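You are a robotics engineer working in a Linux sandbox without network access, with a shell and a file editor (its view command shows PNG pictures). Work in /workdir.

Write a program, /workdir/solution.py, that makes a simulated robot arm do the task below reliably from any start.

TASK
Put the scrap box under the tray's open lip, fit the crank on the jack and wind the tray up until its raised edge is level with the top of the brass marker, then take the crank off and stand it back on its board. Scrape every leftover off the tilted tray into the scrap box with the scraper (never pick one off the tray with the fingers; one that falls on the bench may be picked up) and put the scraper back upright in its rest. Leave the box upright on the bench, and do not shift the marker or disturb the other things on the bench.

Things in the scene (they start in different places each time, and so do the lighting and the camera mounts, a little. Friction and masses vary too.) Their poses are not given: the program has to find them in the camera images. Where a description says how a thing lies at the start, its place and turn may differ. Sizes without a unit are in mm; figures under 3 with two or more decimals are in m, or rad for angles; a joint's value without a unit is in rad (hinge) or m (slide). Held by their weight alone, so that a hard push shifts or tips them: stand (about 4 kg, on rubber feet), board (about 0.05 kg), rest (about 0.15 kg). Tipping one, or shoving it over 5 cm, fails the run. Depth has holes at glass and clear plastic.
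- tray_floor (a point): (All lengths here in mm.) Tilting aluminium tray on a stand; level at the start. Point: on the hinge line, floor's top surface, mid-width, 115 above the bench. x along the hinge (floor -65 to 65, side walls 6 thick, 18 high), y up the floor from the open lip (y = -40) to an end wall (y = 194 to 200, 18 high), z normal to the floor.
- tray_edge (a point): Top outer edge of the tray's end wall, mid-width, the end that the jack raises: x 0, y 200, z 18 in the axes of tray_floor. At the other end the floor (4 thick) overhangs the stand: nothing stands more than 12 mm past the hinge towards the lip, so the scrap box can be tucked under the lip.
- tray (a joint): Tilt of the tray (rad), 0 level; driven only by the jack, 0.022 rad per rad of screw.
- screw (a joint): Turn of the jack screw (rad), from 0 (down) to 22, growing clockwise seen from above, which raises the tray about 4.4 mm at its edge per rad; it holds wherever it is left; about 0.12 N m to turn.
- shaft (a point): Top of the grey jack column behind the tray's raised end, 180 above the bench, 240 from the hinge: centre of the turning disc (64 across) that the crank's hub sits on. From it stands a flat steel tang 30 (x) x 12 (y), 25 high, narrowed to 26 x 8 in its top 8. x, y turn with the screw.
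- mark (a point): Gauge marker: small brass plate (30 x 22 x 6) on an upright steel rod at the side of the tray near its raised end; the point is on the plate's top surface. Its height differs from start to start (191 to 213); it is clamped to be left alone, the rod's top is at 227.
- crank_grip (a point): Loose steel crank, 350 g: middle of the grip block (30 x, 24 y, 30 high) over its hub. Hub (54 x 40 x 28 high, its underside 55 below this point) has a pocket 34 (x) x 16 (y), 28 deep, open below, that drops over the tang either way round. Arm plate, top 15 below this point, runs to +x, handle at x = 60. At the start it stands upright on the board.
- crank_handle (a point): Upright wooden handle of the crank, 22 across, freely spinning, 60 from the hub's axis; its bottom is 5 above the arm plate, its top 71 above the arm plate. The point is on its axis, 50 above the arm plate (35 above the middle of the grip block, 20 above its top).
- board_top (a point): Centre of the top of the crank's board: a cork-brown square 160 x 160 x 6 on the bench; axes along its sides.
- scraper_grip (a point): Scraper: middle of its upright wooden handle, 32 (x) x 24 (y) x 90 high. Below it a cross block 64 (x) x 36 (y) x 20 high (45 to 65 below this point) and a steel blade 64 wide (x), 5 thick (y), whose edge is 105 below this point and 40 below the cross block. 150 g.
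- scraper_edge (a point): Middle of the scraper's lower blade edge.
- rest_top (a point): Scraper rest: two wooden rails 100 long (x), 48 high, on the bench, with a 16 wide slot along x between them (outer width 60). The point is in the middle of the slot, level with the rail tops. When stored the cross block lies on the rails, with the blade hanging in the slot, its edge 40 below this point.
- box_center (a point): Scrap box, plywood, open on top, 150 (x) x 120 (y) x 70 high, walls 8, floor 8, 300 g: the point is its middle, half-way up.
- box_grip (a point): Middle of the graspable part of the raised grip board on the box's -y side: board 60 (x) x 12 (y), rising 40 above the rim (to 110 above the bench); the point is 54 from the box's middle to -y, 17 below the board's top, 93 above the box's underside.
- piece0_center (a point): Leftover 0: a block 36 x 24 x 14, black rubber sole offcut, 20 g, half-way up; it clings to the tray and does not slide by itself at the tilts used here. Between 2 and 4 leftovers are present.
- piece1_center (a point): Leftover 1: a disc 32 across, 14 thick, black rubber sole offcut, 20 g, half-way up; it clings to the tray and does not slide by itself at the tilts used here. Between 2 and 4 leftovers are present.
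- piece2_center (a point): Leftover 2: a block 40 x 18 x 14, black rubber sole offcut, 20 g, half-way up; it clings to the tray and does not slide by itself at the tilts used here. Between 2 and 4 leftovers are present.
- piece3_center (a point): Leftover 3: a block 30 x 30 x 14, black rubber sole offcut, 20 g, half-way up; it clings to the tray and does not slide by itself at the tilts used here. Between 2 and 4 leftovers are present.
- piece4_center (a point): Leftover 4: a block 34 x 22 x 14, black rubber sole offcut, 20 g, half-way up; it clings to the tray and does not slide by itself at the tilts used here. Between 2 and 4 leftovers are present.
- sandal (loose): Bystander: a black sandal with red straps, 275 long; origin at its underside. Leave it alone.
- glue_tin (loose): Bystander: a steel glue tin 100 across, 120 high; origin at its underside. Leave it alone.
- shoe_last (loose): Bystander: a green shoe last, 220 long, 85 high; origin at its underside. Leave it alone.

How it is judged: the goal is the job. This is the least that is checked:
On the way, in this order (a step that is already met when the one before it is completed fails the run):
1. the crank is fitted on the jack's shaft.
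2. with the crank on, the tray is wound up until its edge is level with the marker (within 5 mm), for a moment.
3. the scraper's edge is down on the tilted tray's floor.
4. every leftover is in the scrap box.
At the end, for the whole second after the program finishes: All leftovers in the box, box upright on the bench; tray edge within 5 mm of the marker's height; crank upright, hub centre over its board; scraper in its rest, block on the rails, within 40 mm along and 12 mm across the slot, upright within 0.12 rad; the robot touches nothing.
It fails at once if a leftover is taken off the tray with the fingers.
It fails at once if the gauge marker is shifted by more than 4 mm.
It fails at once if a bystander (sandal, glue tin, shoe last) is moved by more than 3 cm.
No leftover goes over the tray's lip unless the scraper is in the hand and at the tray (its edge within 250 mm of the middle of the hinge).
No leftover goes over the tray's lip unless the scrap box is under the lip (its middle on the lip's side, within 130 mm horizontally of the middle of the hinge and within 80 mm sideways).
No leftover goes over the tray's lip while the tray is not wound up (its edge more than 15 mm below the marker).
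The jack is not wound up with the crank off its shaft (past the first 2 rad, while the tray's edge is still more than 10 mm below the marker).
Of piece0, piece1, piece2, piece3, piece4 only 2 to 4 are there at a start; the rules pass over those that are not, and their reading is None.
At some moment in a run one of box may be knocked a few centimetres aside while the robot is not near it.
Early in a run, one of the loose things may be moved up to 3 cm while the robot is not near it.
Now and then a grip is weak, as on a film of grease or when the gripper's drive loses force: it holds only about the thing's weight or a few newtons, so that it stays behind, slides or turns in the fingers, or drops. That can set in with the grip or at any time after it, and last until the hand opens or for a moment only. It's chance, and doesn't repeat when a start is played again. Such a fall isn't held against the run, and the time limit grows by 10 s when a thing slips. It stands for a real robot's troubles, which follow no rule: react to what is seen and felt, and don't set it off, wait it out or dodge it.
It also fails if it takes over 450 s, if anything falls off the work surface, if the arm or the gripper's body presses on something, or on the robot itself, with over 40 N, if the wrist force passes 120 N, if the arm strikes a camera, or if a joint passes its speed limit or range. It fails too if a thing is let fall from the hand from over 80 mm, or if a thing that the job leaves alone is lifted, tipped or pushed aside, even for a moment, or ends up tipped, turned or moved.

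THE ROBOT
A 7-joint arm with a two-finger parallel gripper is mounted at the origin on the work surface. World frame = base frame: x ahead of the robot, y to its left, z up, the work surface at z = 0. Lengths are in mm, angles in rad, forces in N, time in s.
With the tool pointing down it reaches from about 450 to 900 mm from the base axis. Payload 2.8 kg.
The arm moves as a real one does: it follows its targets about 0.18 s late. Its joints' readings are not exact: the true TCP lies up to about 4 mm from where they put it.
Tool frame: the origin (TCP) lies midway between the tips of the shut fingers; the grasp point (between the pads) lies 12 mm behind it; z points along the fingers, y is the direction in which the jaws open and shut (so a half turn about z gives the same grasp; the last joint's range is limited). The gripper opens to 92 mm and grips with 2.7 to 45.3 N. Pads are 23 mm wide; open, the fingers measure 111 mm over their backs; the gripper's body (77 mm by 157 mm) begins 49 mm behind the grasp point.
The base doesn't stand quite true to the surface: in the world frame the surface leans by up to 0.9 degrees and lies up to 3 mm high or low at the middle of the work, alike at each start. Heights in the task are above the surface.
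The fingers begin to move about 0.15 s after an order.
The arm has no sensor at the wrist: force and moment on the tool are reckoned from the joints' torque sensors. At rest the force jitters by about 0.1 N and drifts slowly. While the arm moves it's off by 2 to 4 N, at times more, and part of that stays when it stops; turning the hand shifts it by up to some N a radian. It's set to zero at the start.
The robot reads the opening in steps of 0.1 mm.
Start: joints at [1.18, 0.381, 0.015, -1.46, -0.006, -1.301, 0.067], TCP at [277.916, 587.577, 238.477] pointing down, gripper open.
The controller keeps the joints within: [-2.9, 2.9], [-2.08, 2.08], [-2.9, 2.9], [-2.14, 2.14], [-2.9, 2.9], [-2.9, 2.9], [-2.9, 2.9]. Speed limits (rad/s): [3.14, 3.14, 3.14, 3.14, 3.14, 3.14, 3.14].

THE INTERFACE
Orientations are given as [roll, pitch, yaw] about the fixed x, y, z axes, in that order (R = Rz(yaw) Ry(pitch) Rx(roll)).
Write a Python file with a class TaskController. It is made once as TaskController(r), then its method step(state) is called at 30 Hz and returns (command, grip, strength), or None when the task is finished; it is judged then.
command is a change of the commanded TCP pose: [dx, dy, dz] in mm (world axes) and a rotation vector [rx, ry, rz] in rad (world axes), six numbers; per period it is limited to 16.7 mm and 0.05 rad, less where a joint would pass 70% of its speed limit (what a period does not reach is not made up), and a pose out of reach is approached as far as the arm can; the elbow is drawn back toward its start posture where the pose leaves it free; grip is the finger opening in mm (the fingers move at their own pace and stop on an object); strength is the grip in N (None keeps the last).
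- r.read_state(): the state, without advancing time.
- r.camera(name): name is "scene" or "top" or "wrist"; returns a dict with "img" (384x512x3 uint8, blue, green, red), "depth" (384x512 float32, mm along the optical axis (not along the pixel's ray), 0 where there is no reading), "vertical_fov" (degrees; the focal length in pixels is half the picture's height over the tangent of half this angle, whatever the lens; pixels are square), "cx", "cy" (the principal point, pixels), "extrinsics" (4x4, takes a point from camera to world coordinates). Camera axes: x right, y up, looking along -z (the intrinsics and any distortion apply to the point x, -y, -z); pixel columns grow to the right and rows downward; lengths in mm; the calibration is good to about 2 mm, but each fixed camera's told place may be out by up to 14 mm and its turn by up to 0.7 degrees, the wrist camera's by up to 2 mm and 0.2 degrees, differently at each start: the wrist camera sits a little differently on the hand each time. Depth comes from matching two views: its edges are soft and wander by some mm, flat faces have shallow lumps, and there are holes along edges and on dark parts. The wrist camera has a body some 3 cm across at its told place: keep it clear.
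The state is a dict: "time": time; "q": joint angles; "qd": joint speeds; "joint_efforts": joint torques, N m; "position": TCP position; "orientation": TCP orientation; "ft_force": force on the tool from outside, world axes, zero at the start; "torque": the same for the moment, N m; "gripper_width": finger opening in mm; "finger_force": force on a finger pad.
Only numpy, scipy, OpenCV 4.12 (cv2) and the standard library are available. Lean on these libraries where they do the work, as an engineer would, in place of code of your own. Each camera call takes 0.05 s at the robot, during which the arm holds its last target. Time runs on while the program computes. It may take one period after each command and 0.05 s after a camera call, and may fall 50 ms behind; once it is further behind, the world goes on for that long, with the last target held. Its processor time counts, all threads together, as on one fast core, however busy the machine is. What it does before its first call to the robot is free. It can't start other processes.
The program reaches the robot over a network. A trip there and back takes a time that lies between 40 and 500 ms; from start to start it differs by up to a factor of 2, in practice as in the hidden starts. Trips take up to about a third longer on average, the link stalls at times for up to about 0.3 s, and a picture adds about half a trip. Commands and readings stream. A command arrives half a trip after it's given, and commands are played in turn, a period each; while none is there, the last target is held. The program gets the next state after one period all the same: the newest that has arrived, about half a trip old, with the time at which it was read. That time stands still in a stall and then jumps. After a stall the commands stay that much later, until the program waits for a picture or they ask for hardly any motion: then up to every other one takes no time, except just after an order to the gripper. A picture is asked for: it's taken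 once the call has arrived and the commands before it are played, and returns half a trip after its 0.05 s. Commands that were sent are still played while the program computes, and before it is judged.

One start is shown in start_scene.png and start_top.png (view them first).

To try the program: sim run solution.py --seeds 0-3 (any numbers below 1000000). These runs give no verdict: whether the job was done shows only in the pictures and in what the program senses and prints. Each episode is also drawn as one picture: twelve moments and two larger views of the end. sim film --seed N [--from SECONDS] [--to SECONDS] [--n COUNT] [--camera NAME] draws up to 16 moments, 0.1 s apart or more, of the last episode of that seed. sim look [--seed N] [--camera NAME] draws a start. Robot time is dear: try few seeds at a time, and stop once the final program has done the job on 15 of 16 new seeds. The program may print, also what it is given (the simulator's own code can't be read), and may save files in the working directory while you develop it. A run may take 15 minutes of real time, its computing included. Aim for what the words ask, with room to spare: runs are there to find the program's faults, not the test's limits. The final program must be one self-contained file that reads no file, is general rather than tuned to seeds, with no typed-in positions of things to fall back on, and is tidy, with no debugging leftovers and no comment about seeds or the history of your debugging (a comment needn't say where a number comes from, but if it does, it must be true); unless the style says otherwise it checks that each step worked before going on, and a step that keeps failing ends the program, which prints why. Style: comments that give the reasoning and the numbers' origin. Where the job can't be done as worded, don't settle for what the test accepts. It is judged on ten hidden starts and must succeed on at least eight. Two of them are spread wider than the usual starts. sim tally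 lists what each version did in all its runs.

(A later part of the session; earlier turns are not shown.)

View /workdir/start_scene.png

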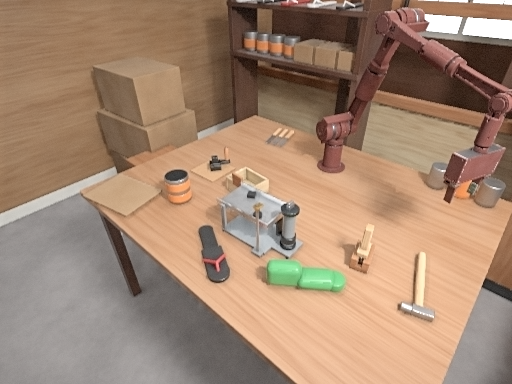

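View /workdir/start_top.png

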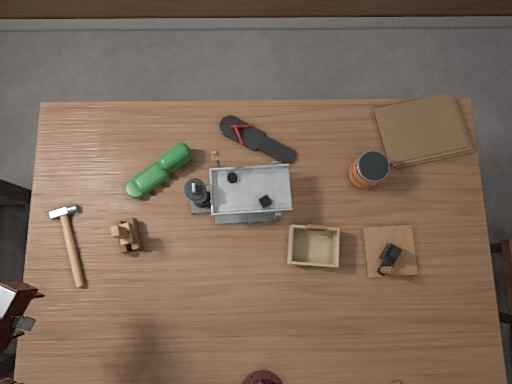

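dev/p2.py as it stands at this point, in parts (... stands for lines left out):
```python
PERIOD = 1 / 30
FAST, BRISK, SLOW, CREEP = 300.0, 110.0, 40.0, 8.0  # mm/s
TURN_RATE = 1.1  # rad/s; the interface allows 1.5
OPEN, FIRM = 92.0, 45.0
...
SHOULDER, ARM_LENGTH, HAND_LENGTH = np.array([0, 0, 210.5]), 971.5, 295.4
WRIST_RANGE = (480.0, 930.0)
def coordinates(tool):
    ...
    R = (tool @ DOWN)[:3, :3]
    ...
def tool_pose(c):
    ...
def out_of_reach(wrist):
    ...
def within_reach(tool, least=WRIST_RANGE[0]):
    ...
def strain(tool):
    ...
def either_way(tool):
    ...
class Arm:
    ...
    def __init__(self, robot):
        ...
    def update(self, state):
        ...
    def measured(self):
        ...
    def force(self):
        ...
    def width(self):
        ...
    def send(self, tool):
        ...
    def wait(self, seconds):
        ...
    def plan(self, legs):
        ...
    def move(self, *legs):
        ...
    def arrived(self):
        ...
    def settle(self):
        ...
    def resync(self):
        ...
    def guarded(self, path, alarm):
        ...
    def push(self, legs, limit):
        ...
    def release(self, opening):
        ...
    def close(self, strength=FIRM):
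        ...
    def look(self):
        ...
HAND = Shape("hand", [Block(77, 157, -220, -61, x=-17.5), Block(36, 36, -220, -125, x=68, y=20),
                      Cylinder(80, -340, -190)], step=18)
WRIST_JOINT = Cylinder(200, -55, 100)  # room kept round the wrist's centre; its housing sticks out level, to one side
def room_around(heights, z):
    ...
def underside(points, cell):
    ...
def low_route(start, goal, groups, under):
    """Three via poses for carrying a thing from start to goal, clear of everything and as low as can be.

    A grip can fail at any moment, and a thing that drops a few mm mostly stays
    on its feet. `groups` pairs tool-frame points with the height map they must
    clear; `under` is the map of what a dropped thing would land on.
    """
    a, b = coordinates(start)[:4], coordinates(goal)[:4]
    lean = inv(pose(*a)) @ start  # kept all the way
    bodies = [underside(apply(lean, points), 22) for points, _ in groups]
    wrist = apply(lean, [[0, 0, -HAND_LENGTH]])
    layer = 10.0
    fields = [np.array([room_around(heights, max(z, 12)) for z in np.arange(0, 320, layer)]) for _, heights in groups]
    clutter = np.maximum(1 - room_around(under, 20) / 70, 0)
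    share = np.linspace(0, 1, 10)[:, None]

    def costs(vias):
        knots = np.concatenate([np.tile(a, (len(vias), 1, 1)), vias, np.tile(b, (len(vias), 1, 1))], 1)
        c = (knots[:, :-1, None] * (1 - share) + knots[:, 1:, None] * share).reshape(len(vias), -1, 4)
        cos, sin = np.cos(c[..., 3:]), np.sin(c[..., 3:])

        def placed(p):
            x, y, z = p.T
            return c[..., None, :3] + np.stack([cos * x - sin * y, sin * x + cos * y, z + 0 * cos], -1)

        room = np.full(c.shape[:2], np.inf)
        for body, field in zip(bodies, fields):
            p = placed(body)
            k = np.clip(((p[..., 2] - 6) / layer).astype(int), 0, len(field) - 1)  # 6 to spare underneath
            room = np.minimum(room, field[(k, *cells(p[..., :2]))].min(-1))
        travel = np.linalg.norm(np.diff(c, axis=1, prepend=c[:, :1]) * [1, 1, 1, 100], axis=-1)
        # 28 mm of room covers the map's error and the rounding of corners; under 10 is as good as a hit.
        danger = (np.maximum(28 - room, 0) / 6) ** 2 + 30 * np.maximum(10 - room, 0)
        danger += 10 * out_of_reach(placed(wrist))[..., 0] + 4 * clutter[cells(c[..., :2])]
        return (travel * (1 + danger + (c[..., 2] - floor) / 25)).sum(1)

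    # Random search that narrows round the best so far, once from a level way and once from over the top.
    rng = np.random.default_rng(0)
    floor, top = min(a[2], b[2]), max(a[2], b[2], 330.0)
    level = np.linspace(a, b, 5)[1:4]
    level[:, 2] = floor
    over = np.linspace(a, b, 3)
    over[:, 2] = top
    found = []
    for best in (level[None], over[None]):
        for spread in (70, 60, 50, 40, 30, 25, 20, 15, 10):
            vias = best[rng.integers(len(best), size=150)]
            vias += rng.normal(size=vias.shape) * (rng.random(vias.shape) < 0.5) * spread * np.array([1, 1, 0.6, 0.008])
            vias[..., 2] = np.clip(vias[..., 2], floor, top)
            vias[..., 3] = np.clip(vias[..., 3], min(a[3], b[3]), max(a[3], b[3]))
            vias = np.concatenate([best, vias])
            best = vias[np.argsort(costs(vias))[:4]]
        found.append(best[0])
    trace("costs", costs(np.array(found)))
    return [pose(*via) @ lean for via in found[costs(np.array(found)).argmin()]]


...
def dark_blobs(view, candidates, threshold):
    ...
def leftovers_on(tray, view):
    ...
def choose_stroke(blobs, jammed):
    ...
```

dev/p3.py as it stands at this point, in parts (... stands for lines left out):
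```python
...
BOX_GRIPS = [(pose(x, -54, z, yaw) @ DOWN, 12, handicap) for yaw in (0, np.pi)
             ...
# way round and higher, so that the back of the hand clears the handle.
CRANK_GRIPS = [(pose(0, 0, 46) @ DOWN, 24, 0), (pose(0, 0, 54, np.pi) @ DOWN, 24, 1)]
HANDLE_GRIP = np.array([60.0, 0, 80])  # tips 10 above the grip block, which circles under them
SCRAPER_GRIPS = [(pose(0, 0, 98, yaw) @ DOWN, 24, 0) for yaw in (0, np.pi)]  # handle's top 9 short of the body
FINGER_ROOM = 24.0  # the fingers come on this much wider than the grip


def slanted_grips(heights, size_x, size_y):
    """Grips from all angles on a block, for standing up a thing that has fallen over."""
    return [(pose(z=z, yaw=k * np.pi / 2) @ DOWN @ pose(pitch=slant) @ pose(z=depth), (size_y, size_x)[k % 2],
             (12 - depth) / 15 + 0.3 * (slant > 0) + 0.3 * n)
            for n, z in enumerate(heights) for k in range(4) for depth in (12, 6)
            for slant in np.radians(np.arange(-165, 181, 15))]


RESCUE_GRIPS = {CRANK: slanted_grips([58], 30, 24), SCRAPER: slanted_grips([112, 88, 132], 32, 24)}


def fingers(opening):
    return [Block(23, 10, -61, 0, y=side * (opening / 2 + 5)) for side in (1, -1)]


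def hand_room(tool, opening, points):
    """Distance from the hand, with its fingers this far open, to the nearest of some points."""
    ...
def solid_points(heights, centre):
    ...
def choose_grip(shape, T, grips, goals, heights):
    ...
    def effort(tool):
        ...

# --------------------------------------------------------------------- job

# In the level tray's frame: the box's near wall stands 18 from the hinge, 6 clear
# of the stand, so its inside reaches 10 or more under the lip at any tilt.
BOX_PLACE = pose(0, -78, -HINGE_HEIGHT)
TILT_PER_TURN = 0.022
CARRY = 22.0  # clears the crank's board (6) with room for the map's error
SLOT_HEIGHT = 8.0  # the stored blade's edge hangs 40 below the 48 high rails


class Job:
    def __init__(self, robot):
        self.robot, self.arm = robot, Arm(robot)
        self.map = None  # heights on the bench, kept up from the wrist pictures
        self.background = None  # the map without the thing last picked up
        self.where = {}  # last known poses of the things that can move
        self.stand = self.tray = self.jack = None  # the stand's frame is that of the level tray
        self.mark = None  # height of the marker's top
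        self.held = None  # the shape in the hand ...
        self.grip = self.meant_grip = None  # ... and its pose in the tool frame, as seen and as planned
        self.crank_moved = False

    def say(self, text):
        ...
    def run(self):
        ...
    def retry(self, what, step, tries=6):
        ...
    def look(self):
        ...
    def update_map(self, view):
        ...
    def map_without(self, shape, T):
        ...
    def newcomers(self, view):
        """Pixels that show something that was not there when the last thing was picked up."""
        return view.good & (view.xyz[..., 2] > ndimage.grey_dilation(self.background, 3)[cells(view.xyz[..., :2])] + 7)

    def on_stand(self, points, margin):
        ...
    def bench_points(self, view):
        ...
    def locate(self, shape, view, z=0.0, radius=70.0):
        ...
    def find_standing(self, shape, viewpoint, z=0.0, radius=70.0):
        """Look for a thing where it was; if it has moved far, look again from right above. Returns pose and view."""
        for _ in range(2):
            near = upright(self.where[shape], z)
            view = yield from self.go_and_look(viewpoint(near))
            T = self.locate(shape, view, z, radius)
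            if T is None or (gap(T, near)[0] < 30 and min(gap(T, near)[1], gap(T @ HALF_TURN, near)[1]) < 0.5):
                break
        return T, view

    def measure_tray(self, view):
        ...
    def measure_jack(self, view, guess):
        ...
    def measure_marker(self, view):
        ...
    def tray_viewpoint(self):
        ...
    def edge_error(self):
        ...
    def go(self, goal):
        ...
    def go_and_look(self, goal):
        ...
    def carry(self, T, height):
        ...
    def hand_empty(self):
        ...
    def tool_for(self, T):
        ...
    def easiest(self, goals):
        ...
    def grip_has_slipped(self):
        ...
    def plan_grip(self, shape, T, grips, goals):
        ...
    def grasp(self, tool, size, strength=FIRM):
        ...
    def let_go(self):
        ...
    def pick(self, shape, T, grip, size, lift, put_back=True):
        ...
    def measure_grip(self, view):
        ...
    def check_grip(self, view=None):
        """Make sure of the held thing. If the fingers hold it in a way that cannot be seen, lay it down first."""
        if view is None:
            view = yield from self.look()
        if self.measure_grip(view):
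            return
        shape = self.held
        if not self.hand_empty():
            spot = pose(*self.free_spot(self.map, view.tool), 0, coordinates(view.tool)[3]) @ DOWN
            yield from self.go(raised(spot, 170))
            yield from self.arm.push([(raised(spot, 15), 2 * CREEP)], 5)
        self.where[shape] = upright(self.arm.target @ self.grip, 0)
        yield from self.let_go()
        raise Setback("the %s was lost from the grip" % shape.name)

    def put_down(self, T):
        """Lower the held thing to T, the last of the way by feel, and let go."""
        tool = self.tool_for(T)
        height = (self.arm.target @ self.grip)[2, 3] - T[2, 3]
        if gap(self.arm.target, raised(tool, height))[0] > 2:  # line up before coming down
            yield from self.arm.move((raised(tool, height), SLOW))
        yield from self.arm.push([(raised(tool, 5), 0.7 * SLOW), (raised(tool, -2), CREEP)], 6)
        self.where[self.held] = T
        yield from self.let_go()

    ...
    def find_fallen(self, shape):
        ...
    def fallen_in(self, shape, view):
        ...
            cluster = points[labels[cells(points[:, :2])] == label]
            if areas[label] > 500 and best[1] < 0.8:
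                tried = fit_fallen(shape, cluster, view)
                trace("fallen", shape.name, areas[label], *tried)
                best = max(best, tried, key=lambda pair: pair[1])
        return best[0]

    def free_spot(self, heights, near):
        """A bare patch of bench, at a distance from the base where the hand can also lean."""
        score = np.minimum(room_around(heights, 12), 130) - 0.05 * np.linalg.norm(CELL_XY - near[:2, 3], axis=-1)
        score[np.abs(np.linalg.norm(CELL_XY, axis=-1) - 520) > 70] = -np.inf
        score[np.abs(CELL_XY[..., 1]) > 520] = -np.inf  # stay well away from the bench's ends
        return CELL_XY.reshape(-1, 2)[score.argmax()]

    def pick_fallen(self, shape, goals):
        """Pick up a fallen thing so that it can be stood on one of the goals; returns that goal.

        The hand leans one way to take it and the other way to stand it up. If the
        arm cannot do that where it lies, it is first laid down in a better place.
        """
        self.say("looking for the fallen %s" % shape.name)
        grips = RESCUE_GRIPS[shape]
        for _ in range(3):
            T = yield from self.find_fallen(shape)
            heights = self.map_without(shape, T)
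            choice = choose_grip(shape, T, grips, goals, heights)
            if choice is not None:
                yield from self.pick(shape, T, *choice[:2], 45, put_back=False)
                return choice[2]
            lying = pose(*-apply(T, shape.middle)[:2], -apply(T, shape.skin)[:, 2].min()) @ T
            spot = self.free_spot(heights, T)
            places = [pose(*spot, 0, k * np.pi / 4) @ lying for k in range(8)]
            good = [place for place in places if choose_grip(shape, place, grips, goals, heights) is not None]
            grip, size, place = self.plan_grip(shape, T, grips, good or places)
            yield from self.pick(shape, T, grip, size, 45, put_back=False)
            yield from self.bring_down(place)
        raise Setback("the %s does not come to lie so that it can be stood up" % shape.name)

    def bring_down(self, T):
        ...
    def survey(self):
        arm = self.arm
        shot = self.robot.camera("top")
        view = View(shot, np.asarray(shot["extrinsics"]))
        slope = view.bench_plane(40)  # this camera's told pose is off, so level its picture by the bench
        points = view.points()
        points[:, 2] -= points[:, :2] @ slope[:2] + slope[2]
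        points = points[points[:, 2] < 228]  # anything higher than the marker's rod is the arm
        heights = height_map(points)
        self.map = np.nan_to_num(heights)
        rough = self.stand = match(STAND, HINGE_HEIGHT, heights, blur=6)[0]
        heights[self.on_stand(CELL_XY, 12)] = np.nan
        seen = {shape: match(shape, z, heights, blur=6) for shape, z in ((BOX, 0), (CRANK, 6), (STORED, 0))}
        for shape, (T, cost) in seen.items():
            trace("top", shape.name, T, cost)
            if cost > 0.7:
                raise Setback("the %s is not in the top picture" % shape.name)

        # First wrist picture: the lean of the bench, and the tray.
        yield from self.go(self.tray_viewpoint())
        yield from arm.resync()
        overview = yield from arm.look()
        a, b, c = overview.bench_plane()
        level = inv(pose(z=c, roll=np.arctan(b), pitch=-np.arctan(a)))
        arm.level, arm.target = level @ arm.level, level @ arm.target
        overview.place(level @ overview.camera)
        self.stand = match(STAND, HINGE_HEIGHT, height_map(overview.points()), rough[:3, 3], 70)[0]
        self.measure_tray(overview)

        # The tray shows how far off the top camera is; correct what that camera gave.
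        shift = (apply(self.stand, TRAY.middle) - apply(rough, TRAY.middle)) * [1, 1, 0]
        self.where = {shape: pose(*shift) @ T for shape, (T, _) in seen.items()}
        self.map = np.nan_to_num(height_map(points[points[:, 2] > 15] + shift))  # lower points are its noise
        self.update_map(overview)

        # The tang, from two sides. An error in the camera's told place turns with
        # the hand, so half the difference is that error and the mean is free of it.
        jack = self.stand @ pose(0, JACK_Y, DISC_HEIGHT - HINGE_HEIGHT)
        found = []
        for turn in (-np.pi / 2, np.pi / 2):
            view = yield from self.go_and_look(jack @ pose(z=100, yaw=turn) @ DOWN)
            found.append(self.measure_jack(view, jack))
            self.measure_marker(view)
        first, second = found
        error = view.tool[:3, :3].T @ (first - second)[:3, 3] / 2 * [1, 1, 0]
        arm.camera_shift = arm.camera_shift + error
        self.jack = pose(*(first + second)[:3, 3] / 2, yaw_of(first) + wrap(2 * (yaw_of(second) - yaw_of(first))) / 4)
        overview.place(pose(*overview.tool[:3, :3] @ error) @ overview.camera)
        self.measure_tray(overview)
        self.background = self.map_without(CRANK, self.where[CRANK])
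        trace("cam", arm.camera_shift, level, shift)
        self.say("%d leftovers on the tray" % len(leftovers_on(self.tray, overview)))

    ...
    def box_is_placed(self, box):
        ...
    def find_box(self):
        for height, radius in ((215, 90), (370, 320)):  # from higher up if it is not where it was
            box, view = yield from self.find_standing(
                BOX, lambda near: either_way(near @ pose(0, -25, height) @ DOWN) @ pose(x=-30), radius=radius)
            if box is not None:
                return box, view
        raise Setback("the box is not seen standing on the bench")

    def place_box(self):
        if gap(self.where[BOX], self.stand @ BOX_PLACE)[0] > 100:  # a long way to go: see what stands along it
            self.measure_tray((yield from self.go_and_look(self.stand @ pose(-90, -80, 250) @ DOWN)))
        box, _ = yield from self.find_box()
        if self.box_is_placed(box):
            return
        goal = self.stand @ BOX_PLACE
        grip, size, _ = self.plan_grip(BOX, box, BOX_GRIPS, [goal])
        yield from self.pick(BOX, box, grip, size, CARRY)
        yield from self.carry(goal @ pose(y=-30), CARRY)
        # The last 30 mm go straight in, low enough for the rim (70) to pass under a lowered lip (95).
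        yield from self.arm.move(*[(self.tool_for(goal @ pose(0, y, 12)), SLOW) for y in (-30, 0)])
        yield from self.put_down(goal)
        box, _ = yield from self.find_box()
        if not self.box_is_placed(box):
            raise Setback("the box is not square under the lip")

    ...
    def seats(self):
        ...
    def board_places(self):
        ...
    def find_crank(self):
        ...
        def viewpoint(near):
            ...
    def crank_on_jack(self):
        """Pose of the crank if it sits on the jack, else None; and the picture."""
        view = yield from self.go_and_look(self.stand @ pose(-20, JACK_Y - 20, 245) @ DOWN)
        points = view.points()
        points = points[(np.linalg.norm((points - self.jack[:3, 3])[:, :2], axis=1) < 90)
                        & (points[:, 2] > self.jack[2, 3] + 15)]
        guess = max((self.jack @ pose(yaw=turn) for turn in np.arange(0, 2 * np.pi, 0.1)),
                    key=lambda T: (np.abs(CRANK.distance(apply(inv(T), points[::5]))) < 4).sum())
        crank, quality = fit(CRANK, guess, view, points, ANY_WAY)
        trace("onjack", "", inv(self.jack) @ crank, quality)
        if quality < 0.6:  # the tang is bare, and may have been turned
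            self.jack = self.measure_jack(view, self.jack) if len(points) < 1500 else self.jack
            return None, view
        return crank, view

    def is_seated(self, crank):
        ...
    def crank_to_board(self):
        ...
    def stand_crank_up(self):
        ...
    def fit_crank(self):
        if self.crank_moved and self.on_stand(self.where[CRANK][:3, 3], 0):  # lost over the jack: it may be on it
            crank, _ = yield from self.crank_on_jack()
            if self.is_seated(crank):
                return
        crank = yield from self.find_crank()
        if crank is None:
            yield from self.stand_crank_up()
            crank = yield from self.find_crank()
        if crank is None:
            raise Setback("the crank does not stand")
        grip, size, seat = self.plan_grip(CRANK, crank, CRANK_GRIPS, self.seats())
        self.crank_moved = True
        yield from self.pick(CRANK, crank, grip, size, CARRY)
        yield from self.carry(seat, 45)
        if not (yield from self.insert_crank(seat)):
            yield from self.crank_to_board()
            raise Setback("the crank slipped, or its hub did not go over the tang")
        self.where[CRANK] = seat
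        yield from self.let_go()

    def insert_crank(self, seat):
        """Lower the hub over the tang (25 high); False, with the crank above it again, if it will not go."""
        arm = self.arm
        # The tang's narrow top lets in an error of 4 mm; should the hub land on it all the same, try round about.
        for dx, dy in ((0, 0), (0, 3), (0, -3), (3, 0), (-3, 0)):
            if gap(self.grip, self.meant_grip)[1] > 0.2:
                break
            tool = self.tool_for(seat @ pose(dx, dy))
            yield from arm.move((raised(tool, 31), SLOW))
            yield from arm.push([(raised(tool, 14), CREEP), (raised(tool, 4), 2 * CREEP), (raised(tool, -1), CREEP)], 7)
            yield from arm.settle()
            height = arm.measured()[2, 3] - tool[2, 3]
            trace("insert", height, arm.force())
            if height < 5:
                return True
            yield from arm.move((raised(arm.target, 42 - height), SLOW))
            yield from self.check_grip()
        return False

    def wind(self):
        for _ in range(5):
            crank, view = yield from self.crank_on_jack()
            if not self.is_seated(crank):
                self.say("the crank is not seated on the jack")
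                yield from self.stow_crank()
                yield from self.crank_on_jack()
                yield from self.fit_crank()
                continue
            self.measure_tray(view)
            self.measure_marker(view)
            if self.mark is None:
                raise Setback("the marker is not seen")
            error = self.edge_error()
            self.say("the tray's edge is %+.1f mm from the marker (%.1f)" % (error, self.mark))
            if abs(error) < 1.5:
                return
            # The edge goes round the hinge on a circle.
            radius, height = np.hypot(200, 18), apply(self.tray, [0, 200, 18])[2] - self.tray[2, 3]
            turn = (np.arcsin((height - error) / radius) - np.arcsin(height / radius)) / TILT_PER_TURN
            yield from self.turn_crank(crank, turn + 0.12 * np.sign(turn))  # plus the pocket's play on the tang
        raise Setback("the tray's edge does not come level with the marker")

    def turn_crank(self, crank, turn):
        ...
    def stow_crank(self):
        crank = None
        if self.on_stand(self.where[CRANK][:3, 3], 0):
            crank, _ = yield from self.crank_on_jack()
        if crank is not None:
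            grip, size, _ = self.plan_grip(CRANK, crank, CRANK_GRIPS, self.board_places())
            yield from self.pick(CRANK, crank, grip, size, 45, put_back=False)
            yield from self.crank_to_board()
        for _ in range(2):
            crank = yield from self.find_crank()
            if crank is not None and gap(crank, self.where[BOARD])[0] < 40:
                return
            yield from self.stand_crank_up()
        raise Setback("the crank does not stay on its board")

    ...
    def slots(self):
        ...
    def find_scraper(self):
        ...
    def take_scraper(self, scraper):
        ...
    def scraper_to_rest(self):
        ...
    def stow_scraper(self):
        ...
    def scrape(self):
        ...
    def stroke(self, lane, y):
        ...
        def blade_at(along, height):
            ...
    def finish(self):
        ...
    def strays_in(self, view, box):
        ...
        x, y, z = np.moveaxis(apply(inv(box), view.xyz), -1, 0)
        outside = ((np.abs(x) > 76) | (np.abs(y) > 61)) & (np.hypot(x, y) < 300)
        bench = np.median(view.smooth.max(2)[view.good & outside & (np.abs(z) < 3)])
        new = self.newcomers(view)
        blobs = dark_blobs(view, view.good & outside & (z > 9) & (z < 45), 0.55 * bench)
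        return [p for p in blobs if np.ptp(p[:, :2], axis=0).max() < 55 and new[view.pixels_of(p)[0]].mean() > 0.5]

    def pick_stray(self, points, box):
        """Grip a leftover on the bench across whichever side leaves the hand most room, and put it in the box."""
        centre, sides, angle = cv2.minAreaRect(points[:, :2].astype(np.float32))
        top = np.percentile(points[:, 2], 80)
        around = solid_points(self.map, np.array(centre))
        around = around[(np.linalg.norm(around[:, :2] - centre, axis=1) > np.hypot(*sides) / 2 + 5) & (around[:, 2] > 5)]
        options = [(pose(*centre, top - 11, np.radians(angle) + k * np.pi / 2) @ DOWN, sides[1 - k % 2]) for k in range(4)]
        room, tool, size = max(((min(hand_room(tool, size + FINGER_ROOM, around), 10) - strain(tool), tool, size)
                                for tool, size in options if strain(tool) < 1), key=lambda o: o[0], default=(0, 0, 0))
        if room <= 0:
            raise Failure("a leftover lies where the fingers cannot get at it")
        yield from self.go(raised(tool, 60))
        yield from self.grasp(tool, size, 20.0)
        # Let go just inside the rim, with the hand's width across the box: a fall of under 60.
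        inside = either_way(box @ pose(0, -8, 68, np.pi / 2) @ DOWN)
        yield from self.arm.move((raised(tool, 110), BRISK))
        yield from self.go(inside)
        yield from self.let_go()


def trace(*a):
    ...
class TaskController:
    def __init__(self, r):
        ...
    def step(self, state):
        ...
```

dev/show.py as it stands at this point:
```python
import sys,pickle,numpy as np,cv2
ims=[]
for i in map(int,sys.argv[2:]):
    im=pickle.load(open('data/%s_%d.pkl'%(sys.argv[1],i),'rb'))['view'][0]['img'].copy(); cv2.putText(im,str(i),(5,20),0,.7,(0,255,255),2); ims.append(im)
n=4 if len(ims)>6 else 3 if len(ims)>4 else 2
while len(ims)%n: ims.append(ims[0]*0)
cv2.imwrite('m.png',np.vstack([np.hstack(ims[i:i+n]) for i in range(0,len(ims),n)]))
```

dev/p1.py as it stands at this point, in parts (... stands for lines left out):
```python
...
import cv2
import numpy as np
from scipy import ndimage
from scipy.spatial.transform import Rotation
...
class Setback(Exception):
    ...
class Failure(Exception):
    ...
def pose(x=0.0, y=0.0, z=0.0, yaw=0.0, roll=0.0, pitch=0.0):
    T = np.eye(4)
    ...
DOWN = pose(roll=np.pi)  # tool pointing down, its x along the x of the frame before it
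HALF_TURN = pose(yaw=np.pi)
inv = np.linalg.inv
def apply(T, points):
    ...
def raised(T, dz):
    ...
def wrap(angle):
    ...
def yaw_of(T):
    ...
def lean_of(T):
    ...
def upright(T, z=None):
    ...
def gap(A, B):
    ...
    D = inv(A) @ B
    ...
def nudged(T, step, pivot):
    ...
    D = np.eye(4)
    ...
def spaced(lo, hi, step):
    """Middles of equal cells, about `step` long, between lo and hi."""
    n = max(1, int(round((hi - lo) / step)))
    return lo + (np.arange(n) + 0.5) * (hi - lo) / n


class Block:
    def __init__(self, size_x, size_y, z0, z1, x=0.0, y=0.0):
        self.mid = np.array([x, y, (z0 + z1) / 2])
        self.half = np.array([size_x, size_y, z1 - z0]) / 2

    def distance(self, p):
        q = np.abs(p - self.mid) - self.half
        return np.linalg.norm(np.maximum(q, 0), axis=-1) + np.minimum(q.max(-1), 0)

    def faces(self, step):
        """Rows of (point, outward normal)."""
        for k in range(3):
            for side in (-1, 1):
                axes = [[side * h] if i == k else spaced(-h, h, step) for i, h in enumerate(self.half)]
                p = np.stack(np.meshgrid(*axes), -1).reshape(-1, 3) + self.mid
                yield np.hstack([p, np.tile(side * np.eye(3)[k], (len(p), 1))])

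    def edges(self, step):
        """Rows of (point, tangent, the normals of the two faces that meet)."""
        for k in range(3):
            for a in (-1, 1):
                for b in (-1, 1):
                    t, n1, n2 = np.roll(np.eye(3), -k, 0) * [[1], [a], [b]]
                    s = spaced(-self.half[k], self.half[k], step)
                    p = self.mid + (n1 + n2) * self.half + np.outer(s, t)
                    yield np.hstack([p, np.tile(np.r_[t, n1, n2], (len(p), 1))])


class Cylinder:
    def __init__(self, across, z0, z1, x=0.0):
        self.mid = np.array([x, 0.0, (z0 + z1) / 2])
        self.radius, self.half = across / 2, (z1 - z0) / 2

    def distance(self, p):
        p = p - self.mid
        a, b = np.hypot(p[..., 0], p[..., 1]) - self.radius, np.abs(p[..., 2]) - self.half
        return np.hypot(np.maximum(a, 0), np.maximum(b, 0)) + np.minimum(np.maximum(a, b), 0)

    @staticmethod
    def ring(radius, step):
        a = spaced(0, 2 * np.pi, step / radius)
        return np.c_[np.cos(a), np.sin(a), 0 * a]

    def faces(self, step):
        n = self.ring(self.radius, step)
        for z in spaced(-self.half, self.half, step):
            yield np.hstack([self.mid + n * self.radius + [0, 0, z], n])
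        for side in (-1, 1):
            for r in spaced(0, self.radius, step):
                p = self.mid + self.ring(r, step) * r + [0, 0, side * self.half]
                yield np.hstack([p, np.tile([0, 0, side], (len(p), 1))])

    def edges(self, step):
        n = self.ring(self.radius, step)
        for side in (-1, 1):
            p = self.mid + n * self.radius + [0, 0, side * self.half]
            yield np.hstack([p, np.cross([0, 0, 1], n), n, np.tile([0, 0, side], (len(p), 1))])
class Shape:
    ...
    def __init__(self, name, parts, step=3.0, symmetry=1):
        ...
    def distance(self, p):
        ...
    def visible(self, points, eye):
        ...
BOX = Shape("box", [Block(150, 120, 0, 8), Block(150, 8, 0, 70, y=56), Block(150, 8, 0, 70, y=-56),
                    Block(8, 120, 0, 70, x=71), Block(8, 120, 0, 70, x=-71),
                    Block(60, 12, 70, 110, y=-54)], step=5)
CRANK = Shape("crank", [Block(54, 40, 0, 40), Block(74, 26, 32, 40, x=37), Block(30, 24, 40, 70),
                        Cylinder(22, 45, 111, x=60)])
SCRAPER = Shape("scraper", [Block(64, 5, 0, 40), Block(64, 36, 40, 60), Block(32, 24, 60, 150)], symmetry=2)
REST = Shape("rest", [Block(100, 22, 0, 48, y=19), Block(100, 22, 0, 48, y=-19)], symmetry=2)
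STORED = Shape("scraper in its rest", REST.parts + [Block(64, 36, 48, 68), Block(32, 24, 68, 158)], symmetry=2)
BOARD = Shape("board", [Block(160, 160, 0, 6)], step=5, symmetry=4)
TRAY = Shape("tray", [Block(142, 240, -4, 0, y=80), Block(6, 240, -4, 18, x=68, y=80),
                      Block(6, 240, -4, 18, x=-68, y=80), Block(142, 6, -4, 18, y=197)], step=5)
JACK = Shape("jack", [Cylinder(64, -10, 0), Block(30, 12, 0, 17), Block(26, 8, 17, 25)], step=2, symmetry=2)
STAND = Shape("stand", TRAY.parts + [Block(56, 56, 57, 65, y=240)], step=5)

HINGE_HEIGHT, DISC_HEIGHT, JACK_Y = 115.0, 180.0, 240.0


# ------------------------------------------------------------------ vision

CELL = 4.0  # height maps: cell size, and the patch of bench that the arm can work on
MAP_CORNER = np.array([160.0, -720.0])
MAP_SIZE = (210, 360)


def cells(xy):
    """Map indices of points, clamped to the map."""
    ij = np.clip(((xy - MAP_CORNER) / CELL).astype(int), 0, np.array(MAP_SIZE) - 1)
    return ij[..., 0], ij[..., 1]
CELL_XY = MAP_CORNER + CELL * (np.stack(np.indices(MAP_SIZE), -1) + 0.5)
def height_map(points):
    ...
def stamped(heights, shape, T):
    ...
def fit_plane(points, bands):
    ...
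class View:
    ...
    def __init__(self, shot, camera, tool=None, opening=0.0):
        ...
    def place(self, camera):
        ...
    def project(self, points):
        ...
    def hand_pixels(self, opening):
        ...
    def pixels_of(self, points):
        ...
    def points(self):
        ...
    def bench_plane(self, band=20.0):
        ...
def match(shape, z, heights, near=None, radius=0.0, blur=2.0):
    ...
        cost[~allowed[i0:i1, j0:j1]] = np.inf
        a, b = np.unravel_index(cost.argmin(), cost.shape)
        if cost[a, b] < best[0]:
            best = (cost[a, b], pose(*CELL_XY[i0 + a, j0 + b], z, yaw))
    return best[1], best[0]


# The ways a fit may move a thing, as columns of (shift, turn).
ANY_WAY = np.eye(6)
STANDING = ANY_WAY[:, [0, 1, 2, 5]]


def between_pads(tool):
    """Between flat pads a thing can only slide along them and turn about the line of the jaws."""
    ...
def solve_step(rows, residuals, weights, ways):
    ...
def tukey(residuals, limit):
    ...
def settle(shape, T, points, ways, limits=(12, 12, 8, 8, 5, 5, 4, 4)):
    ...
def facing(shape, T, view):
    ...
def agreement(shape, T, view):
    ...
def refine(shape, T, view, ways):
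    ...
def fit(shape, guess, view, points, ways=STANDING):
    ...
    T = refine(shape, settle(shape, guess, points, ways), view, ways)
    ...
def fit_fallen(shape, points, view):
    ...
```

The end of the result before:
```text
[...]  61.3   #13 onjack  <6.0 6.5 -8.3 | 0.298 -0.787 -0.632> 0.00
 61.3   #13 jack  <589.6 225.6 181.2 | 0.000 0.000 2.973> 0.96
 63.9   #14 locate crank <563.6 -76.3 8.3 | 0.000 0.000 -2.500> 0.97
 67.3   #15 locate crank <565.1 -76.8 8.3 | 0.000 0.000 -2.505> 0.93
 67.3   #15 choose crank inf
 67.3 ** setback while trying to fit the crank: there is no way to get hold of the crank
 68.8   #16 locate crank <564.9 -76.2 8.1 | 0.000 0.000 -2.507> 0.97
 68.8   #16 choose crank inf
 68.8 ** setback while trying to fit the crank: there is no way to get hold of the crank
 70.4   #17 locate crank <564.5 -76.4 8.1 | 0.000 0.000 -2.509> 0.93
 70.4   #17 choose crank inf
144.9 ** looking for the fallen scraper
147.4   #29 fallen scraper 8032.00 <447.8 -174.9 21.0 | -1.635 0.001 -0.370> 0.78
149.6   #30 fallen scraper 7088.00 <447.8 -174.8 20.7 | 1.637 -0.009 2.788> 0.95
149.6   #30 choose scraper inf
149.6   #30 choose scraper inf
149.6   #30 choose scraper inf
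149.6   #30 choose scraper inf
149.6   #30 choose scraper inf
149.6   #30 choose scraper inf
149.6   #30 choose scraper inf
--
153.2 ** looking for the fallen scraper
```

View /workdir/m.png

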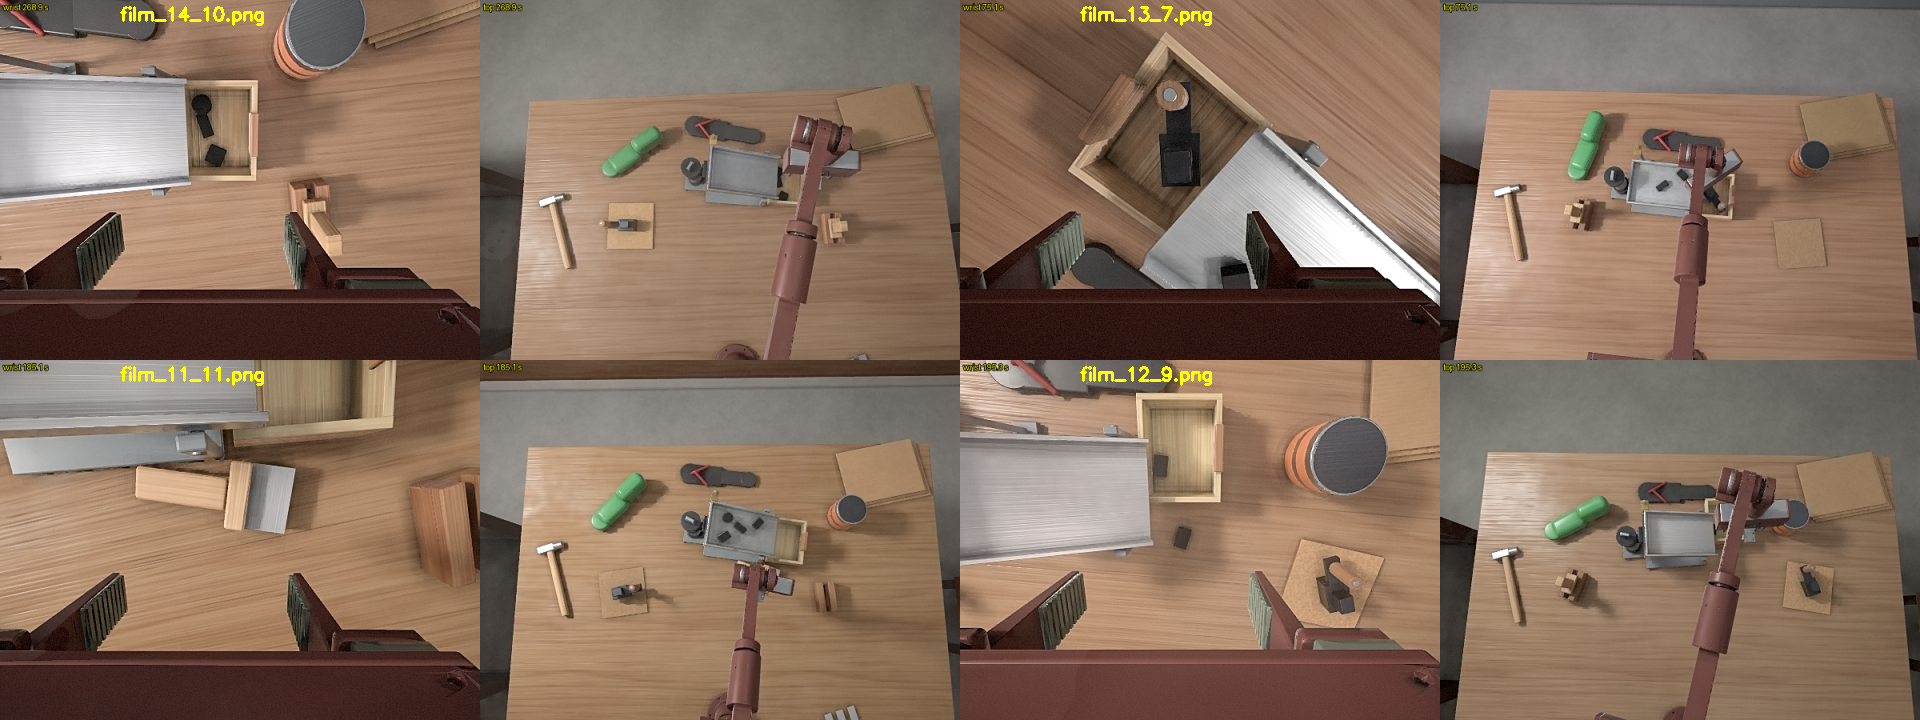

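```bash
cd /workdir; python3 - <<'E'
s=open('dev/p2.py').read()
s=s.replace("4 * clutter[","12 * clutter[").replace("room_around(under, 20) / 70","room_around(under, 20) / 60")
open('dev/p2.py','w').write(s)
s=open('dev/p3.py').read()
a=s.index("def slanted_grips"); b=s.index("def fingers")
s=s[:a]+'''def grips_around(centre, jaws, size, handicap=0.0):
    """Grips on one spot from all sides, with the jaws along axis `jaws` (0, 1, 2) of the thing."""
    frame = pose(*centre) @ (pose(yaw=np.pi / 2), np.eye(4), pose(roll=np.pi / 2))[jaws] @ DOWN
    return [(frame @ flip @ pose(pitch=slant) @ pose(z=depth), size, handicap + (12 - depth) / 15)
            for flip in (np.eye(4), HALF_TURN) for depth in (12, 6) for slant in np.radians(np.arange(-165, 181, 15))]


# For a thing that has fallen. The last ones are for tight places, such as in the box or beside the stand.
RESCUE_GRIPS = {
    CRANK: grips_around((0, 0, 58), 0, 30) + grips_around((0, 0, 58), 1, 24)
    + [grip for jaws in (0, 1) for grip in grips_around((60, 0, 98), jaws, 22, 3)],
    SCRAPER: [grip for z, handicap in ((112, 0), (88, 0.3), (132, 0.6)) for jaws, size in ((0, 32), (1, 24))
              for grip in grips_around((0, 0, z), jaws, size, handicap)]
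    + [grip for x in (-33, 33) for y in (-14, 14) for grip in grips_around((x, y, 50), 2, 20, 2)]}


'''+s[b:]
s=s.replace("[cells(view.xyz[..., :2])] + 7)","[cells(view.xyz[..., :2])] + 9)")
s=s.replace("score[np.abs(CELL_XY[..., 1]) > 520] = -np.inf  # stay well away from the bench's ends","score[np.abs(CELL_XY[..., 1]) > 1.3 * CELL_XY[..., 0]] = -np.inf  # in front of the robot, where the map is good")
s=s.replace('''        if crank is None:
            yield from self.stand_crank_up()
            crank = yield from self.find_crank()
''','''        if crank is None or not choose_grip(CRANK, crank, CRANK_GRIPS, self.seats(), self.map_without(CRANK, crank)):
            yield from self.stand_crank_up()
            crank = yield from self.find_crank()
''')
a=s.index("    def pick_stray"); b=s.index("        # Let go just inside")
s=s[:a]+'''    def pick_stray(self, points, box):
        """Pick a leftover up from the bench, taking it for a block, and put it in the box."""
        centre, sides, angle = cv2.minAreaRect(points[:, :2].astype(np.float32))
        top = np.percentile(points[:, 2], 80)
        piece, T = Shape("leftover", [Block(*sides, -14, 0)]), pose(*centre, top, np.radians(angle))
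        grips = [grip for jaws in (0, 1) for grip in grips_around((0, 0, 2), jaws, sides[jaws])]
        grip, size, _ = self.plan_grip(piece, T, grips, [raised(T, 250)])
        tool = T @ grip
        yield from self.go(tool @ pose(z=-55))
        yield from self.grasp(tool, size, 20.0)
        yield from self.arm.move((tool @ pose(z=-110), BRISK))
'''+s[b:]
s=s.replace('''        yield from self.arm.move((raised(tool, 110), BRISK))
        yield from self.go(inside)''','''        yield from self.go(inside)''')
open('dev/p3.py','w').write(s)
E
sed -i 's/MAP_CORNER = np.array(\[160.0, -720.0\])/MAP_CORNER = np.array([100.0, -720.0])/; s/MAP_SIZE = (210, 360)/MAP_SIZE = (225, 360)/' dev/p1.py
cat > dev/t6.py <<'E'
import sys,pickle,time,glob
exec(open('dev/p1.py').read()+open('dev/p2.py').read()+open('dev/p3.py').read())
np.set_printoptions(precision=2,suppress=True,linewidth=200)
def load(n,i):
    d=pickle.load(open('data/%s_%d.pkl'%(n,i),'rb')); j=Job(None); j.arm.state=dict(time=0,gripper_width=24)
    pad=lambda m: m if m is None or m.shape==MAP_SIZE else np.pad(m,((15,0),(0,0)))
    j.stand,j.tray,j.jack,j.map,j.background=d['stand'],d['tray'],d['jack'],pad(d['map']),pad(d['bg'])
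    j.where={s:d['where'][s.name] for s in (BOX,CRANK,SCRAPER,REST,STORED,BOARD) if s.name in d['where']}
    return j,View(*d['view'])
E
cat dev/t6.py - > dev/t7.py <<'E'
for f in glob.glob('data/*_0.pkl'):
    j,v=load(f[5:13],0); k=v.bench_plane(40); P=v.points(); P[:,2]-=P[:,:2]@k[:2]+k[2]; H=height_map(P[P[:,2]<228])
    j.stand,c=match(STAND,115,H,blur=6); H[j.on_stand(CELL_XY,12)]=np.nan
    for s,z in((BOX,0),(CRANK,6),(STORED,0)):
        T,c=match(s,z,H,blur=6); H2=H.copy(); H2[np.linalg.norm(CELL_XY-T[:2,3],axis=-1)<110]=0; T2,c2=match(s,z,H2,blur=6); print(s.name,'%.2f'%c,'next %.2f'%c2,T2[:2,3],end='; ')
    print()
def trace(*a): print(*[x if not(isinstance(x,np.ndarray) and x.shape==(4,4)) else np.r_[x[:3,3],Rotation.from_matrix(x[:3,:3]).as_euler('xyz')] for x in a])
for n,i,shape in (('cc6ffff7',30,SCRAPER),('001f91c5',15,CRANK)):
    j,v=load(n,i); j.update_map(v); T=j.fallen_in(shape,v); goals=j.slots() if shape is SCRAPER else j.board_places()
    t=time.time(); grips=RESCUE_GRIPS[shape]; heights=j.map_without(shape,T)
    c=choose_grip(shape,T,grips,goals,heights)
    if c is None:
        lying = pose(*-apply(T, shape.middle)[:2], -apply(T, shape.skin)[:, 2].min()) @ T
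        spot = j.free_spot(heights, T)
        places = [pose(*spot, 0, k * np.pi / 4) @ lying for k in range(8)]
        good = [place for place in places if choose_grip(shape, place, grips, goals, heights) is not None]
        c=choose_grip(shape,T,grips,good or places,heights); print('  two-step',spot,len(good),end=' ')
    print(shape.name,c is not None and coordinates(T@c[0]),time.time()-t)
i=len(glob.glob('data/30b30af7_*'))-1; j,v=load('30b30af7',i); j.update_map(v); box=j.locate(BOX,v); j.arm.target=v.tool; next(j.pick_stray(j.strays_in(v,box)[0],box))
E
OMP_NUM_THREADS=1 OPENBLAS_NUM_THREADS=1 python3 dev/t7.py
```

```text
box 0.29 next 0.38 [ 958. -566.]; crank 0.17 next 0.29 [406.  86.]; scraper in its rest 0.14 next 0.30 [734. 326.]; 
box 0.28 next 0.37 [ 902. -594.]; crank 0.18 next 0.33 [342.  94.]; scraper in its rest 0.13 next 0.31 [ 410. -394.]; 
box 0.36 next 0.38 [ 914. -554.]; crank 0.16 next 0.31 [ 438. -146.]; scraper in its rest 0.14 next 0.27 [474. 386.]; 
box 0.31 next 0.37 [ 798. -498.]; crank 0.19 next 0.33 [458.  14.]; scraper in its rest 0.14 next 0.26 [382. 378.]; 
fallen scraper 7088.0 [ 447.84 -174.85   20.75   -1.64    0.01   -0.35] 0.947906523855891
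choose scraper inf
choose scraper inf
choose scraper inf
choose scraper inf
choose scraper inf
choose scraper inf
choose scraper inf
choose scraper inf
choose scraper inf
choose scraper 4.132483637920728 [-34.55  -8.2   50.    -1.57   0.     0.26] 20 [454.8   83.62  22.12  -1.64   0.01   0.43]
  two-step [426. 146.] 0 scraper [ 432.93 -115.59   25.97   -0.36   -0.07    0.27] 1.430924654006958
fallen crank 2720.0 [565.06 -76.74   8.23   0.01  -0.    -2.53] 0.9673295454545455
choose crank 3.4384452730280217 [60.   -0.   86.    3.14  0.    1.57] 22 [ 406.   -386.      4.08    0.      0.     -1.24]
crank [ 515.44 -110.44   94.24   -0.96   -0.     -0.01] 0.4100916385650635
locate box [ 686.68 -134.93   -0.63    0.      0.      0.07] 0.9168740666998507
choose leftover 2.6980854080651415 [ 3.   -0.   -3.2  -3.14  0.52 -3.14] 34.689273834228516 [ 540.07 -143.15  263.84    0.      0.      1.29]
```

```bash
cd /workdir; python3 - <<'E'
s=open('dev/p3.py').read()
def rep(a,b):
    global s
    assert a in s,a
    s=s.replace(a,b)
a=s.index("        heights[self.on_stand(CELL_XY, 12)] = np.nan"); b=s.index("        # First wrist picture")
s=s[:a]+'''        heights[self.on_stand(CELL_XY, 12)] = np.nan
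        seen = likely_places(heights)

'''+s[b:]
rep('''        self.where = {shape: pose(*shift) @ T for shape, (T, _) in seen.items()}
''','''        self.other_places = {shape: [pose(*shift) @ T for T in places] for shape, places in seen.items()}
        self.where = {shape: places.pop(0) for shape, places in self.other_places.items()}
''')
rep('''        self.stand = self.tray''','''        self.other_places = {}  # the top camera's runners-up, until the wrist camera has seen the thing
        self.stand = self.tray''')
rep('''        for _ in range(2):
            near = upright(self.where[shape], z)
            view = yield from self.go_and_look(viewpoint(near))
            T = self.locate(shape, view, z, radius)
            if T is None or (gap(T, near)[0] < 30 and min(gap(T, near)[1], gap(T @ HALF_TURN, near)[1]) < 0.5):
                break
        return T, view
''','''        for _ in range(4):
            near = upright(self.where[shape], z)
            view = yield from self.go_and_look(viewpoint(near))
            T = self.locate(shape, view, z, radius)
            others = self.other_places[shape]
            if T is None and others:
                self.where[shape] = others.pop(0)
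                continue
            others.clear()
            if T is None or (gap(T, near)[0] < 30 and min(gap(T, near)[1], gap(T @ HALF_TURN, near)[1]) < 0.5):
                break
        return T, view
''')
rep('''            others = self.other_places[shape]
            if T is None and others:
''','''            others = self.other_places[shape]
            if T is None and others:
                others.append(near)  # it may just have been hard to see, so this place gets another turn
''')
rep('''            others.clear()
''','''            others.clear()
''')
rep('''        for height, radius in ((215, 90), (370, 320)):''','''        for height, radius in ((230, 110), (370, 320)):''')
rep('''        yield from self.pick(BOX, box, grip, size, CARRY)
        yield from self.carry(goal @ pose(y=-30), CARRY)
        # The last 30 mm go straight in, low enough for the rim (70) to pass under a lowered lip (95).
''','''        yield from self.pick(BOX, box, grip, size, CARRY)
        yield from self.carry(goal @ pose(y=-30), CARRY)
        # The last 30 mm go straight in.
''')
rep("CARRY = 22.0  # clears the crank's board (6) with room for the map's error","CARRY = 17.0  # clears the crank's board (6), yet lets the box's rim (70) pass under the lowered lip (95)")
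rep('''        yield from self.arm.push([(raised(tool, 5), 0.7 * SLOW), (raised(tool, -2), CREEP)], 6)
''','''        if not (yield from self.arm.push([(raised(tool, 5), 0.7 * SLOW), (raised(tool, -2), CREEP)], 6)):
            if self.arm.target[2, 3] - tool[2, 3] > 4:  # early: feel again, in case it was the reading's wander
                yield from self.arm.push([(raised(tool, -2), CREEP)], 6)
''')
rep("((0, 0), (0, 3), (0, -3)","((0, 0), (0, 0), (0, 3), (0, -3)")
rep("        # The tang's narrow top lets in an error of 4 mm; should the hub land on it all the same, try round about.","        # The tang's narrow top lets in an error of 4 mm. Should the hub land on it all the\n        # same, try once more with the grip measured afresh, and then round about.")
rep('''        if quality < 0.6:  # the tang is bare, and may have been turned
            self.jack = self.measure_jack(view, self.jack) if len(points) < 1500 else self.jack
            return None, view
        return crank, view
''','''        return (crank if quality > 0.6 else None), view
''')
rep('''        if self.crank_moved and self.on_stand(self.where[CRANK][:3, 3], 0):  # lost over the jack: it may be on it
            crank, _ = yield from self.crank_on_jack()
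            if self.is_seated(crank):
                return
''','''        if self.crank_moved:  # after a setback it may be on the jack, or askew on it, and the tang may have turned
            crank, view = yield from self.crank_on_jack()
            if self.is_seated(crank):
                self.where[CRANK] = crank
                return
            if crank is not None:
                yield from self.stow_crank()
                raise Setback("the crank sat askew on the jack")
            self.jack = self.measure_jack(view, self.jack)
''')
rep('''        self.where[CRANK] = seat
        yield from self.let_go()
''','''        self.where[CRANK] = seat
        yield from self.let_go()
        crank, _ = yield from self.crank_on_jack()
        if not self.is_seated(crank):
            raise Setback("the crank is not seated on the jack")
''')
rep('''                self.say("the crank is not seated on the jack")
                yield from self.stow_crank()
                yield from self.crank_on_jack()
                yield from self.fit_crank()
                continue
''','''                self.say("the crank has come off its seat")
                yield from self.fit_crank()
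                continue
''')
rep('''        crank = None
        if self.on_stand(self.where[CRANK][:3, 3], 0):
            crank, _ = yield from self.crank_on_jack()
        if crank is not None:
''','''        crank, _ = yield from self.crank_on_jack()
        if crank is not None:
''')
a=s.index("    def free_spot"); b=s.index("    def pick_fallen")
s=s[:a]+'''    @staticmethod
    def free_spots(heights, near):
        """Bare patches of bench, the best first, at a distance from the base where the hand can also lean."""
        score = np.minimum(room_around(heights, 12), 130) - 0.05 * np.linalg.norm(CELL_XY - near[:2, 3], axis=-1)
        score[np.abs(np.linalg.norm(CELL_XY, axis=-1) - 520) > 70] = -np.inf
        score[CELL_XY[..., 0] < 250] = -np.inf  # keeps it in front of the robot, away from the bench's ends
        for _ in range(4):
            spot = CELL_XY.reshape(-1, 2)[score.argmax()]
            yield spot
            score[np.linalg.norm(CELL_XY - spot, axis=-1) < 130] = -np.inf
            if score.max() < 50:
                return

'''+s[b:]
rep("*self.free_spot(self.map, view.tool)","*next(self.free_spots(self.map, view.tool))")
rep('''            spot = self.free_spot(heights, T)
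            places = [pose(*spot, 0, k * np.pi / 4) @ lying for k in range(8)]
            good = [place for place in places if choose_grip(shape, place, grips, goals, heights) is not None]
            grip, size, place = self.plan_grip(shape, T, grips, good or places)
            yield from self.pick(shape, T, grip, size, 45, put_back=False)
            yield from self.bring_down(place)
''','''            for spot in self.free_spots(heights, T):
                places = [pose(*spot, 0, k * np.pi / 4) @ lying for k in range(8)]
                places = [place for place in places if choose_grip(shape, place, grips, goals, heights)]
                choice = places and choose_grip(shape, T, grips, places, heights)
                if choice:
                    break
            else:
                raise Setback("there is no way to get hold of the %s where it lies" % shape.name)
            yield from self.pick(shape, T, *choice[:2], 45, put_back=False)
            yield from self.bring_down(choice[2])
''')
open('dev/p3.py','w').write(s)
s=open('dev/p1.py').read()
rep('''# The ways a fit may''','''def likely_places(heights):
    """For box, crank and stored scraper: the poses that match the top camera's height map, the best first."""
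    # Take out wide flat things, such as a stack of sheets, which half match anything,
    # and all that is beyond the arm's reach.
    heights = heights - ndimage.grey_opening(ndimage.grey_closing(np.nan_to_num(heights), 3), int(140 / CELL))
    heights[np.linalg.norm(CELL_XY, axis=-1) > 900] = 0
    found = {}
    for shape, z in ((BOX, 0), (CRANK, 6), (STORED, 0)):
        rest, found[shape] = heights.copy(), []
        for _ in range(2):
            T, cost = match(shape, z, rest, blur=6)
            trace("top", shape.name, T, cost)
            if cost < 0.7:
                found[shape].append(T)
            rest[np.linalg.norm(CELL_XY - T[:2, 3], axis=-1) < 110] = 0
        if not found[shape]:
            raise Setback("the %s is not in the top picture" % shape.name)
    return found


# The ways a fit may''')
open('dev/p1.py','w').write(s)
E
cat dev/t6.py - > dev/t7.py <<'E'
def trace(*a): print(a[1][:5],a[2][:2,3],'%.2f'%a[3],end='; ')
for f in glob.glob('data/*_0.pkl'):
    j,v=load(f[5:13],0); k=v.bench_plane(40); P=v.points(); P[:,2]-=P[:,:2]@k[:2]+k[2]; H=height_map(P[P[:,2]<228])
    j.stand,c=match(STAND,115,H,blur=6); H[j.on_stand(CELL_XY,12)]=np.nan; t=time.time(); likely_places(H); print(time.time()-t)
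E
OMP_NUM_THREADS=1 OPENBLAS_NUM_THREADS=1 python3 dev/t7.py
```

```text
box [422. 162.] 0.29; box [610.  50.] 0.40; crank [ 494. -406.] 0.17; crank [406.  86.] 0.29; scrap [466. 390.] 0.14; scrap [734. 326.] 0.31; 1.1422350406646729
box [390.  30.] 0.28; box [578.  14.] 0.40; crank [ 410. -386.] 0.18; crank [342.  94.] 0.33; scrap [482. 362.] 0.13; scrap [ 410. -394.] 0.31; 1.1746540069580078
box [402. -78.] 0.36; box [730. -26.] 0.39; crank [474. 374.] 0.16; crank [ 438. -146.] 0.31; scrap [ 422. -334.] 0.14; scrap [474. 386.] 0.27; 1.1340477466583252
box [398.  14.] 0.31; box [590.  14.] 0.40; crank [374. 378.] 0.19; crank [458.  14.] 0.33; scrap [ 378. -330.] 0.14; scrap [382. 378.] 0.26; 1.1280286312103271
```

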